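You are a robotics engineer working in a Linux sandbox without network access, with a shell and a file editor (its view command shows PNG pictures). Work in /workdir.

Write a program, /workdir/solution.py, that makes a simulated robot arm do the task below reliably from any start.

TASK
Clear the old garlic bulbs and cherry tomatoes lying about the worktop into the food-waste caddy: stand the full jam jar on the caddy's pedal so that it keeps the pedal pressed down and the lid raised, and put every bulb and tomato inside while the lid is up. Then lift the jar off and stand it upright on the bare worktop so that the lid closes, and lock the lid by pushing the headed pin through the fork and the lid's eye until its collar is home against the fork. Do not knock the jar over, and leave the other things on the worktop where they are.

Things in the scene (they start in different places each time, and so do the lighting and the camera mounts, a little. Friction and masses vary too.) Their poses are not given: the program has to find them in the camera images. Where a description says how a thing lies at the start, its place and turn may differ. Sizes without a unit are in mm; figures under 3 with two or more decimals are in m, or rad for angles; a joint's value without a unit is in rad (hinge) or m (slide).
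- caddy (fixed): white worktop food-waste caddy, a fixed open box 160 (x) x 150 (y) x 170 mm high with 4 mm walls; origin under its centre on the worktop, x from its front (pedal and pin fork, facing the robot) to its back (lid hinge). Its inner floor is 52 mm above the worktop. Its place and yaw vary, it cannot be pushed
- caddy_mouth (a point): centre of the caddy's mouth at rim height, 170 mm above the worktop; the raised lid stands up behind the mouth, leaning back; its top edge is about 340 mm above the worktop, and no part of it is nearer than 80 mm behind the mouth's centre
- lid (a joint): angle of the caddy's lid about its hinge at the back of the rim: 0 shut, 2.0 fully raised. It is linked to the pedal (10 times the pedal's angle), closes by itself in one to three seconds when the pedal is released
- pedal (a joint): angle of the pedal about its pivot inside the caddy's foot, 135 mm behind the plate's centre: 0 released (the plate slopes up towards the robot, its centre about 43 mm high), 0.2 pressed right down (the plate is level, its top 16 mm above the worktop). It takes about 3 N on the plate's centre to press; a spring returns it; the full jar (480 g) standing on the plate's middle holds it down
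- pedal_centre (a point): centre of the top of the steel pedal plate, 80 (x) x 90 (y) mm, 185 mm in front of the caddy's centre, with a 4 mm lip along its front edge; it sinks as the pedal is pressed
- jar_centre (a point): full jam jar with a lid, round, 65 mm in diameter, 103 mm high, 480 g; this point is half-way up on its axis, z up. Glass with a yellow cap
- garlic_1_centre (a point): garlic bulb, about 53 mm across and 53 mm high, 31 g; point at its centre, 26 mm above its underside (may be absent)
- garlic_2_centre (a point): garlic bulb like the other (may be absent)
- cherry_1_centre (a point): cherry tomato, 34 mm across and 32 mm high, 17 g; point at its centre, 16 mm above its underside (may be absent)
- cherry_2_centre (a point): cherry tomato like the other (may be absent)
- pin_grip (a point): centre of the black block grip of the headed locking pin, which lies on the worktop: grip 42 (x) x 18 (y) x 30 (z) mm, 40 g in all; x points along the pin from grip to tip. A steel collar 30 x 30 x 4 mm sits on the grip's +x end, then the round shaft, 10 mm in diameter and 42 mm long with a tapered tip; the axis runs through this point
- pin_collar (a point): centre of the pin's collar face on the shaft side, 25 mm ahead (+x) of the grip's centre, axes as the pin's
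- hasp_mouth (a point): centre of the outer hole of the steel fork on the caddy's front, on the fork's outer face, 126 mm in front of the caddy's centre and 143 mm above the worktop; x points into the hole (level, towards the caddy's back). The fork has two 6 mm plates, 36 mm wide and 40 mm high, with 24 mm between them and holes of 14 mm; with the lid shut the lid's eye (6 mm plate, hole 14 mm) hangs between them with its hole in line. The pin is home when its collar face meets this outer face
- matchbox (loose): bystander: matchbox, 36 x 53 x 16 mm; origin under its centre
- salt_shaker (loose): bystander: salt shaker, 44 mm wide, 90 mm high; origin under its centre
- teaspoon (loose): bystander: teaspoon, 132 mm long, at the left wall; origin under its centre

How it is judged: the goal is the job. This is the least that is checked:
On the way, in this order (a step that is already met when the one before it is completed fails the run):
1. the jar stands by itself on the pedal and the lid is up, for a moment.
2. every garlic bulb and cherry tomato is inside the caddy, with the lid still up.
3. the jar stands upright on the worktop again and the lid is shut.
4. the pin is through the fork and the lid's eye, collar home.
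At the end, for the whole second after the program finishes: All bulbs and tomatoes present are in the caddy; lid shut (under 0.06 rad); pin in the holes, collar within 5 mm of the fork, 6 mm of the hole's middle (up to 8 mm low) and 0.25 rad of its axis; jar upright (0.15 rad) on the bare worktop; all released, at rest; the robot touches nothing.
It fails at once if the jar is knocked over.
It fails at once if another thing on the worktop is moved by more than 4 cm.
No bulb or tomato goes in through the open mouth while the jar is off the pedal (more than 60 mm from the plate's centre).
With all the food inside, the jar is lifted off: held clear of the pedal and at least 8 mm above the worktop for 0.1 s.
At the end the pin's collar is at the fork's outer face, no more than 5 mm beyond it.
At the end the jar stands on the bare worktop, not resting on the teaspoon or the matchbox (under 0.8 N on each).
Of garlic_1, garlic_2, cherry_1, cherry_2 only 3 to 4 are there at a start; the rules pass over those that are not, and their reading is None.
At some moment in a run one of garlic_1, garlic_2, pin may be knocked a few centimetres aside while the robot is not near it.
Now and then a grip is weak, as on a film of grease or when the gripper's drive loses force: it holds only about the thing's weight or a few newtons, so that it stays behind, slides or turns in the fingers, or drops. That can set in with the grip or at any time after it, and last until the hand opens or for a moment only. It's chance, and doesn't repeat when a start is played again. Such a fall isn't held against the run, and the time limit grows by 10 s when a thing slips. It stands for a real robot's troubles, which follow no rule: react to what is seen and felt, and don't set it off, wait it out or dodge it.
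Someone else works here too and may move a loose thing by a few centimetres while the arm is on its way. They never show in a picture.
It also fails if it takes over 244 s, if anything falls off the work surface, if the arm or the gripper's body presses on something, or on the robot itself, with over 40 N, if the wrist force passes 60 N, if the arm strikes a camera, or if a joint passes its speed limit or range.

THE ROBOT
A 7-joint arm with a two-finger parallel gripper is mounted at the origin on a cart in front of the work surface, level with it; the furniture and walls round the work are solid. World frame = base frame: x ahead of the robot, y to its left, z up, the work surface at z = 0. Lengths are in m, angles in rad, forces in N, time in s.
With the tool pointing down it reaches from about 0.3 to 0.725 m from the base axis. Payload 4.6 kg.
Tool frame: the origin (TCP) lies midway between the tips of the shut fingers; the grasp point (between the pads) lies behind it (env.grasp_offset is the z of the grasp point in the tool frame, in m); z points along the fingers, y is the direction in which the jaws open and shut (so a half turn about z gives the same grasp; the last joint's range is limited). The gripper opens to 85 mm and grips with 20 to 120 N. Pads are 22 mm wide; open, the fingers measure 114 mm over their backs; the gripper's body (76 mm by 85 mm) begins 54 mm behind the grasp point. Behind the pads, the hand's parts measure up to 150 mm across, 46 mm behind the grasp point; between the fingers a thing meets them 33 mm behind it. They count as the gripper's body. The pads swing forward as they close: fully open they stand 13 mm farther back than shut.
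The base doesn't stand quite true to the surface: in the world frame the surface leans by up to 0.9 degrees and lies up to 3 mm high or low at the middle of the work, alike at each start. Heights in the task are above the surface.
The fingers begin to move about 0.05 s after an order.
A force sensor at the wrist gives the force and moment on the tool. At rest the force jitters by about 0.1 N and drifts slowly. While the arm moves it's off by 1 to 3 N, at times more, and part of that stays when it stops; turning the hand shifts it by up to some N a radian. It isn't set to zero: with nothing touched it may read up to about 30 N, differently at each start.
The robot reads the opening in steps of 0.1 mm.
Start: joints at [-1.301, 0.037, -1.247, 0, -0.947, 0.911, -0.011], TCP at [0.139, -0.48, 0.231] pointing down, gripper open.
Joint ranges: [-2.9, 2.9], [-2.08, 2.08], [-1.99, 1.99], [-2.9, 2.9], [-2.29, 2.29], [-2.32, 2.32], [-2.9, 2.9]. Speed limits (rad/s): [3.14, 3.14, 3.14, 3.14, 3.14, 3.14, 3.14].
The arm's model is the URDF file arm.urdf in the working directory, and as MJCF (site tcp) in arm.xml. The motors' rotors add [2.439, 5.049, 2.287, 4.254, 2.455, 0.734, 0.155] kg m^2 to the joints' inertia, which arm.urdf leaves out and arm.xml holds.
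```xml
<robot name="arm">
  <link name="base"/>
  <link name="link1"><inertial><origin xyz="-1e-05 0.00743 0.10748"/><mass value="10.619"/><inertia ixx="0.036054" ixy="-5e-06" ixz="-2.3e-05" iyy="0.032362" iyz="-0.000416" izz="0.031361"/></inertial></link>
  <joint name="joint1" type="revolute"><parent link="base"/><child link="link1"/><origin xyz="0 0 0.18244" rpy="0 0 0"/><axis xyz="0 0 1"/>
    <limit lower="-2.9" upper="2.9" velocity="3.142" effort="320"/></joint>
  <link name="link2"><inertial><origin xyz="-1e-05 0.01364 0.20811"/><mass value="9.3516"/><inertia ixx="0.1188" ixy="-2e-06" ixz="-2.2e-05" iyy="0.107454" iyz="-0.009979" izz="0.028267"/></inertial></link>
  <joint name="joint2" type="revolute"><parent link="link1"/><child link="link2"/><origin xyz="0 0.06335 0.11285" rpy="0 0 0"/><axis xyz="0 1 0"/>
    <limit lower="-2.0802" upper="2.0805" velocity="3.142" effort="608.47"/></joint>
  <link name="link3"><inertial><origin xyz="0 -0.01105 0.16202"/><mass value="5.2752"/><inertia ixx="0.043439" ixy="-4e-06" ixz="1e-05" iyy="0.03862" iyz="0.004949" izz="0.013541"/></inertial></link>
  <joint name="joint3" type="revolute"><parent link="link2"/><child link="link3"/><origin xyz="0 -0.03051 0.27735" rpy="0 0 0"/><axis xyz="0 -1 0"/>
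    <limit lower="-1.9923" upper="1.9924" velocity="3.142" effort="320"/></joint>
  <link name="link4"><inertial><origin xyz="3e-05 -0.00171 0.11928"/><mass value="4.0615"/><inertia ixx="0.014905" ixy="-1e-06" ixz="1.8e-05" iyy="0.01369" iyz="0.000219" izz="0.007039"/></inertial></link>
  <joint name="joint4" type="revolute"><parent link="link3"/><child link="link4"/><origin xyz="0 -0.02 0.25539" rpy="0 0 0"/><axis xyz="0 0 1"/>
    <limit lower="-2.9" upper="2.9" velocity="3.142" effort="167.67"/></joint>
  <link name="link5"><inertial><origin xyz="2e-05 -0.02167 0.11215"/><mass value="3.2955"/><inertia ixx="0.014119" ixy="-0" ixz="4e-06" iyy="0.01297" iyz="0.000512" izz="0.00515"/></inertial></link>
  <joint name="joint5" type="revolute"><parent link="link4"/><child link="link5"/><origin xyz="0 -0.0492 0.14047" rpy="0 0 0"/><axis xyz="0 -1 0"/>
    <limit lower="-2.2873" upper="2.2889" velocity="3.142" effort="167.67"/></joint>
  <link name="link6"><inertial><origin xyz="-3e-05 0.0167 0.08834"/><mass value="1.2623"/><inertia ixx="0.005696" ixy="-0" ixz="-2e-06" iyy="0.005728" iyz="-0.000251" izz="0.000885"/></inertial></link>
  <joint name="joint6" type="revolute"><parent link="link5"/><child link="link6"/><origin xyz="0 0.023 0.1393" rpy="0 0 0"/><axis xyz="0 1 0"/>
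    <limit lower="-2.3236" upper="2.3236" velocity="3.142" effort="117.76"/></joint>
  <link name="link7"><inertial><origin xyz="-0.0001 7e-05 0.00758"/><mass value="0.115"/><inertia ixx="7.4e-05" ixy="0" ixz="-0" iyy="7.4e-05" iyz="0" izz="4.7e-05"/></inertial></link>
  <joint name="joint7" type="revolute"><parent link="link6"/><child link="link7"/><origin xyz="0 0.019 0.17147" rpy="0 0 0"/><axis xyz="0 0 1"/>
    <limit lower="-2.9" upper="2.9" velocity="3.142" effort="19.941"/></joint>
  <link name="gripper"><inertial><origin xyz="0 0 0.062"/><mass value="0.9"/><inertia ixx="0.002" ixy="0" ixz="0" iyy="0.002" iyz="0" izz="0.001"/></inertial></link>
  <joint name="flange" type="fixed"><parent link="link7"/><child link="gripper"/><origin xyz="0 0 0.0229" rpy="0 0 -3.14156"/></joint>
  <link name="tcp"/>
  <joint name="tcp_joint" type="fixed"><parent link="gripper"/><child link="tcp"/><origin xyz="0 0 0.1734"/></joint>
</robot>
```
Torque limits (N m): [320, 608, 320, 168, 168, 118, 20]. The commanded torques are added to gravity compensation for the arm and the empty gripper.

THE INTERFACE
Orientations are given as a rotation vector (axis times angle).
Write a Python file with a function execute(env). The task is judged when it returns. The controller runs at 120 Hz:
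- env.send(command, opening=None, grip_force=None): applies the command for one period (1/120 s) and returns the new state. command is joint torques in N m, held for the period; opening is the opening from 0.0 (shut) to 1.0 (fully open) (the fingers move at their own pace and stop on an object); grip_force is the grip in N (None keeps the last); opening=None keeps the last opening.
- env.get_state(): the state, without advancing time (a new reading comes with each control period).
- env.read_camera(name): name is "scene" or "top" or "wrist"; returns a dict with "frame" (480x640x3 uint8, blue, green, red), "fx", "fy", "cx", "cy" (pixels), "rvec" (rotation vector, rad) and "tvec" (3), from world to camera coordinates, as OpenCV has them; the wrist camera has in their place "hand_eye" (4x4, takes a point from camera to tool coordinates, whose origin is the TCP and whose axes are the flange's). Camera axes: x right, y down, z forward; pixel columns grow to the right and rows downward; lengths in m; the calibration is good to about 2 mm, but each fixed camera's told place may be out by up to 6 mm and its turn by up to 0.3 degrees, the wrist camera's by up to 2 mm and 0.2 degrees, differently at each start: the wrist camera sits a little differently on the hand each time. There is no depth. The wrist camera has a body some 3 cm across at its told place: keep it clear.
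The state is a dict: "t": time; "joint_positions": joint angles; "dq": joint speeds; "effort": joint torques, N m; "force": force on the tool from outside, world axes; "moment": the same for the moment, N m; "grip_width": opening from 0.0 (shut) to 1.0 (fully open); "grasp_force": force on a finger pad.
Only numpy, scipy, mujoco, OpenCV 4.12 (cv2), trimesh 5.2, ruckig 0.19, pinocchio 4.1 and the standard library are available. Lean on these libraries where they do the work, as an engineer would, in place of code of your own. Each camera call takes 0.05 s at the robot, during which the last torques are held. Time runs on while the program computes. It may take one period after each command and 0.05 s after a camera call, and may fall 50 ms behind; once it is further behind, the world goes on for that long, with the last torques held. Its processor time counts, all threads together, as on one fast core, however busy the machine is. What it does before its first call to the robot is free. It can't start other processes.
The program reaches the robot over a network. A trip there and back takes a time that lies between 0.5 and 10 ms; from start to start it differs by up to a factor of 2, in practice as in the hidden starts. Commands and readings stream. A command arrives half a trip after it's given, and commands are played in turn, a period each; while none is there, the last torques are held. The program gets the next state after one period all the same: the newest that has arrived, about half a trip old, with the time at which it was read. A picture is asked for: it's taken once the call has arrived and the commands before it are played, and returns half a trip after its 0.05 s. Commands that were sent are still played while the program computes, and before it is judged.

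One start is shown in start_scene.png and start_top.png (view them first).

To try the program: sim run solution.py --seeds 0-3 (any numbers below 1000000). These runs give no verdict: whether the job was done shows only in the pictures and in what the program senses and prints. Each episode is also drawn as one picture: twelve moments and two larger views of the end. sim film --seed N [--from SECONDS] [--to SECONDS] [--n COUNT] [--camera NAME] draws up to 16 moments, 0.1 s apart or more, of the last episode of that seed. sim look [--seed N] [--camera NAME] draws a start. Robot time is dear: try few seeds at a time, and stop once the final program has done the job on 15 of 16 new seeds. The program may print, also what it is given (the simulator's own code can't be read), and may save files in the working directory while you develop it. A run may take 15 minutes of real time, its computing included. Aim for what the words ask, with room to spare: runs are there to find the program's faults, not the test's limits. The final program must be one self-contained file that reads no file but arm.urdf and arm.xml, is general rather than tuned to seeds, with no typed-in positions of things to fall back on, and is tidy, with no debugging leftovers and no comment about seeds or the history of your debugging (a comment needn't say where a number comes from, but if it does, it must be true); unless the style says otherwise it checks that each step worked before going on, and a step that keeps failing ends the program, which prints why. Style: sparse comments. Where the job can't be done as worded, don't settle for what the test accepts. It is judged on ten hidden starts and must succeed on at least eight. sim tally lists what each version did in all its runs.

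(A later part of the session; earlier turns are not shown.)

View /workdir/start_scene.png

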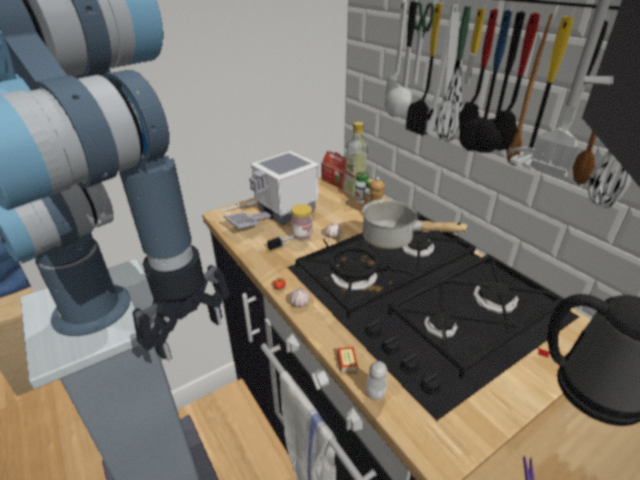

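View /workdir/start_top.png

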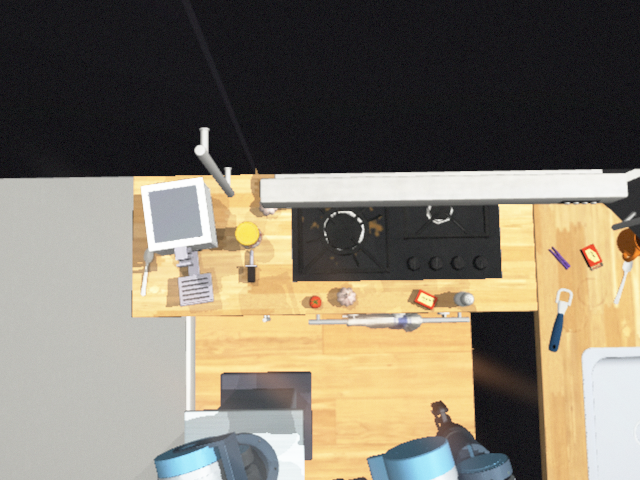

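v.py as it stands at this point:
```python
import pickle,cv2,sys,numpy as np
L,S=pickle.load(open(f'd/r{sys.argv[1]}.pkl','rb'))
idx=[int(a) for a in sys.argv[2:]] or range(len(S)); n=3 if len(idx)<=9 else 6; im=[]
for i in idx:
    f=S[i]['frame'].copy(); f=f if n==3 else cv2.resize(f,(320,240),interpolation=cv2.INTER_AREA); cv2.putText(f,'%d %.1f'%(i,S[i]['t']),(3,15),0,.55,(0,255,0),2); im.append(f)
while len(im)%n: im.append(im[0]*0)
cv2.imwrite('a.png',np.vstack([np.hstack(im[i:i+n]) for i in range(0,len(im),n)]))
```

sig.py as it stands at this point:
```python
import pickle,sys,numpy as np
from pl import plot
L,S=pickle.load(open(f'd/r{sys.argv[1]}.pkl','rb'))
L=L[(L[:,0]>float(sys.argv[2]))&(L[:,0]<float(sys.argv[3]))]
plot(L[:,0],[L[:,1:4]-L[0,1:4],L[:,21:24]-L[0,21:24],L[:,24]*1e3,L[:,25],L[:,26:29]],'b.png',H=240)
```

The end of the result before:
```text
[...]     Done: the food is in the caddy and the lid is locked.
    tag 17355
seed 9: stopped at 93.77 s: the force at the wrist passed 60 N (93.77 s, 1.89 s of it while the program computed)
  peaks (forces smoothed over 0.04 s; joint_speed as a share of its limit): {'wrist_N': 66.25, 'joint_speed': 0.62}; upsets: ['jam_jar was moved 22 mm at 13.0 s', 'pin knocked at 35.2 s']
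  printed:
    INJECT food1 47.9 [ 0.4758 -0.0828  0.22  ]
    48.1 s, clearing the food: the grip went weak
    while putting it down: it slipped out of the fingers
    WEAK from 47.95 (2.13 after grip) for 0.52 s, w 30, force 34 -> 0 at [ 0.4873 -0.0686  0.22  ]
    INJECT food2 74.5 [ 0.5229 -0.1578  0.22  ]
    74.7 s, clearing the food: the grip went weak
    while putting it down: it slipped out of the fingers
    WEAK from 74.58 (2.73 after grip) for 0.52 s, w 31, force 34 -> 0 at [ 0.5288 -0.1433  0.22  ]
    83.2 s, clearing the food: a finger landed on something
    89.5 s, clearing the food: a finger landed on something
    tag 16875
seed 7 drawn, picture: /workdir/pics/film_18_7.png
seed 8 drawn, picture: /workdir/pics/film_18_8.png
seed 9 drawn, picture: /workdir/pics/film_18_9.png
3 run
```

```bash
cd /workdir; sed -n 1,45p d/r19482.txt; echo; tail -45 d/r17355.txt; echo; tail -22 d/r16875.txt; python v.py 19482; cp a.png c.png; python v.py 17355; cp a.png d.png; python v.py 16875;  python sig.py 16875 79 94
```

View /workdir/c.png

View /workdir/d.png

View /workdir/a.png

View /workdir/b.png

```text
10.8 panel 5 1.0
10.8 panel 5 1.0
10.8 panel 5 1.0
10.8 pic 5 jar [ 0.5643 -0.0707  0.0046] pin None [('g', [0.693, -0.071])]
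10.8 pic 5 jar None pin (array([ 0.4392, -0.0102,  0.2369]), False) []
10.8 pic 5 jar [ 0.565  -0.0733  0.    ] pin (array([ 0.4433, -0.0113,  0.2101]), False) []
10.8 pic 5 jar None pin None [('g', [0.448, -0.386]), ('t', [0.45, -0.301])]
10.8 pic 5 jar [ 0.565  -0.0724 -0.0009] pin (array([ 0.4392, -0.0121,  0.2517]), False) [('t', [0.449, -0.301])]
10.8 pic 5 jar [ 0.5654 -0.0728  0.0027] pin (array([ 0.4389, -0.0112,  0.2216]), False) [('g', [0.693, -0.073])]
10.8 CADDY [ 0.6315  0.1104 -0.0828] [ 0.1954  0.4011  1.4548 -1.8866 -0.0313  3.3104] 3
13.8 pic 6 jar [ 0.5655 -0.0714  0.0006] pin (array([ 0.4392, -0.0117,  0.2444]), False) [('g', [0.694, -0.071])]
16.7 GRIP [ 0.5655 -0.0714  0.057   0.9598  0.      0.    ] w 61.4
16.9 caprow 7 284
18.1 caprow 8 284
23.4 SET [ 0.4521  0.1253  0.073   2.3469 -0.      0.    ] dz 0.5
24.5 pic 9 jar [0.4524 0.1253 0.0164] pin (array([ 0.4391, -0.0125,  0.2599]), False) []
30.1 pic 10 jar [0.4527 0.1244 0.0156] pin (array([ 0.4385, -0.0106,  0.2278]), False) [('g', [0.692, -0.072])]
30.1 panel 10 0.03
33.7 pic 11 jar None pin None [('g', [0.696, -0.071])]
36.6 GRIP [ 0.6962 -0.0714  0.008   0.787   0.      0.    ] w 48.6
40.7 panel 12 0.28
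43.2 inside 13 1 of 1
46.5 pic 14 jar None pin None [('t', [0.45, -0.3])]
47.6 pic 15 jar None pin None [('t', [0.45, -0.3])]
50.5 GRIP [ 0.4501 -0.3003  0.004   0.4993  0.      0.    ] w 30.7
53.2 WEAK from 52.67 (2.17 after grip) for 0.52 s, w 31, force 34 -> 0 at [ 0.4759 -0.2365  0.22  ]
54.4 pic 16 jar None pin (array([ 0.4384, -0.0105,  0.2032]), False) []
57.0 pic 17 jar None pin None []
58.5 pic 18 jar None pin None []
59.0 pic 19 jar None pin None []
60.9 pic 20 jar None pin (array([ 0.4384, -0.0109,  0.2133]), False) []
62.4 pic 21 jar None pin (array([ 0.4393, -0.0123,  0.2533]), False) []
64.3 pic 22 jar None pin None []
66.8 pic 23 jar [0.4531 0.1247 0.0153] pin (array([ 0.4398, -0.0122,  0.262 ]), False) []
69.3 pic 24 jar None pin None []
71.7 inside 25 1 of 1
72.2 pic 26 jar None pin (array([ 0.4382, -0.0105,  0.2203]), False) []
73.9 pic 27 jar None pin (array([ 0.4385, -0.0111,  0.219 ]), False) []
75.4 pic 28 jar None pin (array([ 0.4393, -0.0122,  0.2527]), False) []
77.2 pic 29 jar None pin None []
79.8 pic 30 jar [0.4533 0.1249 0.0173] pin (array([ 0.4397, -0.0123,  0.26  ]), False) []
82.3 pic 31 jar None pin None []
84.7 inside 32 1 of 1
85.2 pic 33 jar None pin (array([ 0.4385, -0.0106,  0.2299]), False) []
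86.8 pic 34 jar None pin (array([ 0.4386, -0.0112,  0.2159]), False) []

67.6 pic 20 jar None pin None [('t', [0.449, -0.226])]
70.7 GRIP [ 0.4493 -0.2264  0.004   0.425   0.      0.    ] w 30.2
73.9 WEAK from 73.42 (2.73 after grip) for 0.52 s, w 30, force 34 -> 0 at [ 0.5343 -0.025   0.22  ]
75.1 pic 21 jar None pin (array([0.5147, 0.0365, 0.4422]), False) [('t', [0.733, -0.11])]
78.1 pic 22 jar None pin None [('t', [0.733, -0.11])]
80.9 GRIP [ 0.7334 -0.1096  0.004   1.5328  0.      0.    ] w 33.0
84.4 panel 23 0.06
87.0 inside 24 3 of 3
90.6 pic 25 jar None pin None [('g', [0.451, -0.379])]
94.3 pic 26 jar None pin None [('g', [0.452, -0.379])]
97.3 GRIP [ 0.4519 -0.3794  0.008   0.1921  0.      0.    ] w 49.2
101.8 panel 27 0.11
104.2 inside 28 4 of 4
105.9 pic 29 jar None pin None []
107.3 pic 30 jar None pin None []
109.1 pic 31 jar None pin None []
112.4 pic 32 jar [0.4416 0.1336 0.0166] pin (array([0.5139, 0.0366, 0.4168]), False) []
115.2 GRIP [ 0.4416  0.1336  0.073  -0.5944  0.     -0.    ] w 61.2
115.5 caprow 33 284
116.5 caprow 34 284
122.2 WEAK from 117.42 (2.18 after grip) for 4.75 s, w 61, force 59 -> 0 at [0.4506 0.0096 0.123 ]
123.0 SET [ 0.4514 -0.0013  0.057  -0.5944  0.     -0.    ] dz -6.0
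124.7 pic 35 jar None pin None []
126.3 pic 36 jar None pin None []
126.3 panel 36 1.0
129.0 pic 37 jar None pin (array([0.5153, 0.0373, 0.4608]), False) []
135.3 pic 38 jar None pin (array([0.5141, 0.0365, 0.4919]), False) []
136.9 pic 39 jar None pin (array([0.5157, 0.0374, 0.4741]), False) []
140.1 GRIP [0.5157 0.0374 0.007  0.4741 0.     0.    ] w 16.8
140.3 collar 40 305
145.7 pic 41 jar None pin (array([ 0.5001, -0.0998, -0.0535]), False) []
148.2 pic 42 jar None pin (array([ 0.5011, -0.1014,  0.0223]), True) []
152.3 GRIP [ 0.5022 -0.1013  0.0039  0.0223  0.136   0.003 ] w 28.3
152.5 collar 43 290
154.5 WEAK from 153.97 (1.72 after grip) for 0.52 s, w 28, force 59 -> 0 at [ 0.4823 -0.0582  0.135 ]
156.6 pic 44 jar None pin (array([ 0.4707, -0.0449, -1.3942]), True) []
158.0 pic 45 jar None pin (array([ 0.4709, -0.0452, -1.3942]), True) []
159.3 pic 46 jar None pin (array([ 0.4703, -0.045 , -1.3866]), True) []
159.9 pic 47 jar None pin (array([ 0.4715, -0.0457, -1.4091]), True) []
163.0 pic 48 jar None pin (array([ 0.4717, -0.0456, -1.4077]), True) []
166.2 GRIP [ 0.4719 -0.0467  0.0039 -1.4077  0.0221 -0.1342] w 28.5
166.4 collar 49 297
170.1 collar 50 297
173.4 PUSH True along 50.8 side -0.3 up -0.9
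177.3 PUSH True along 22.9 side -0.5 up 0.1

30.7 pic 12 jar None pin None [('g', [0.705, -0.066])]
33.8 GRIP [ 0.7053 -0.0663  0.008   0.4011  0.      0.    ] w 49.8
37.9 panel 13 0.04
40.2 inside 14 1 of 1
43.0 pic 15 jar None pin None [('g', [0.451, -0.269]), ('t', [0.444, -0.122])]
45.8 GRIP [ 0.444  -0.1221  0.004  -0.367   0.     -0.    ] w 30.4
48.5 WEAK from 47.95 (2.13 after grip) for 0.52 s, w 30, force 34 -> 0 at [ 0.4873 -0.0686  0.22  ]
49.7 pic 16 jar None pin (array([ 0.4388,  0.0349, -0.2005]), False) [('g', [0.451, -0.269])]
52.5 pic 17 jar None pin None [('g', [0.451, -0.272]), ('t', [0.448, -0.345])]
56.3 pic 18 jar None pin None [('g', [0.451, -0.271])]
59.3 GRIP [ 0.4511 -0.2709  0.008   0.5445  0.      0.    ] w 50.6
63.2 panel 19 0.1
65.6 inside 20 2 of 2
68.9 pic 21 jar None pin None [('t', [0.448, -0.345])]
71.8 GRIP [ 0.4475 -0.3446  0.004   0.2335  0.      0.    ] w 31.0
75.1 WEAK from 74.58 (2.73 after grip) for 0.52 s, w 31, force 34 -> 0 at [ 0.5288 -0.1433  0.22  ]
76.3 pic 22 jar None pin (array([ 0.4386,  0.0348, -0.2046]), False) []
77.5 pic 23 jar None pin (array([ 0.438 ,  0.0351, -0.2188]), False) [('t', [0.75, 0.026])]
80.7 pic 24 jar None pin None [('t', [0.752, 0.027])]
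85.6 pic 25 jar [0.4641 0.0944 0.0167] pin (array([ 0.4387,  0.0351, -0.2129]), False) [('t', [0.75, 0.026])]
87.2 pic 26 jar None pin None [('t', [0.752, 0.027])]
92.0 pic 27 jar None pin None [('t', [0.75, 0.026])]
```

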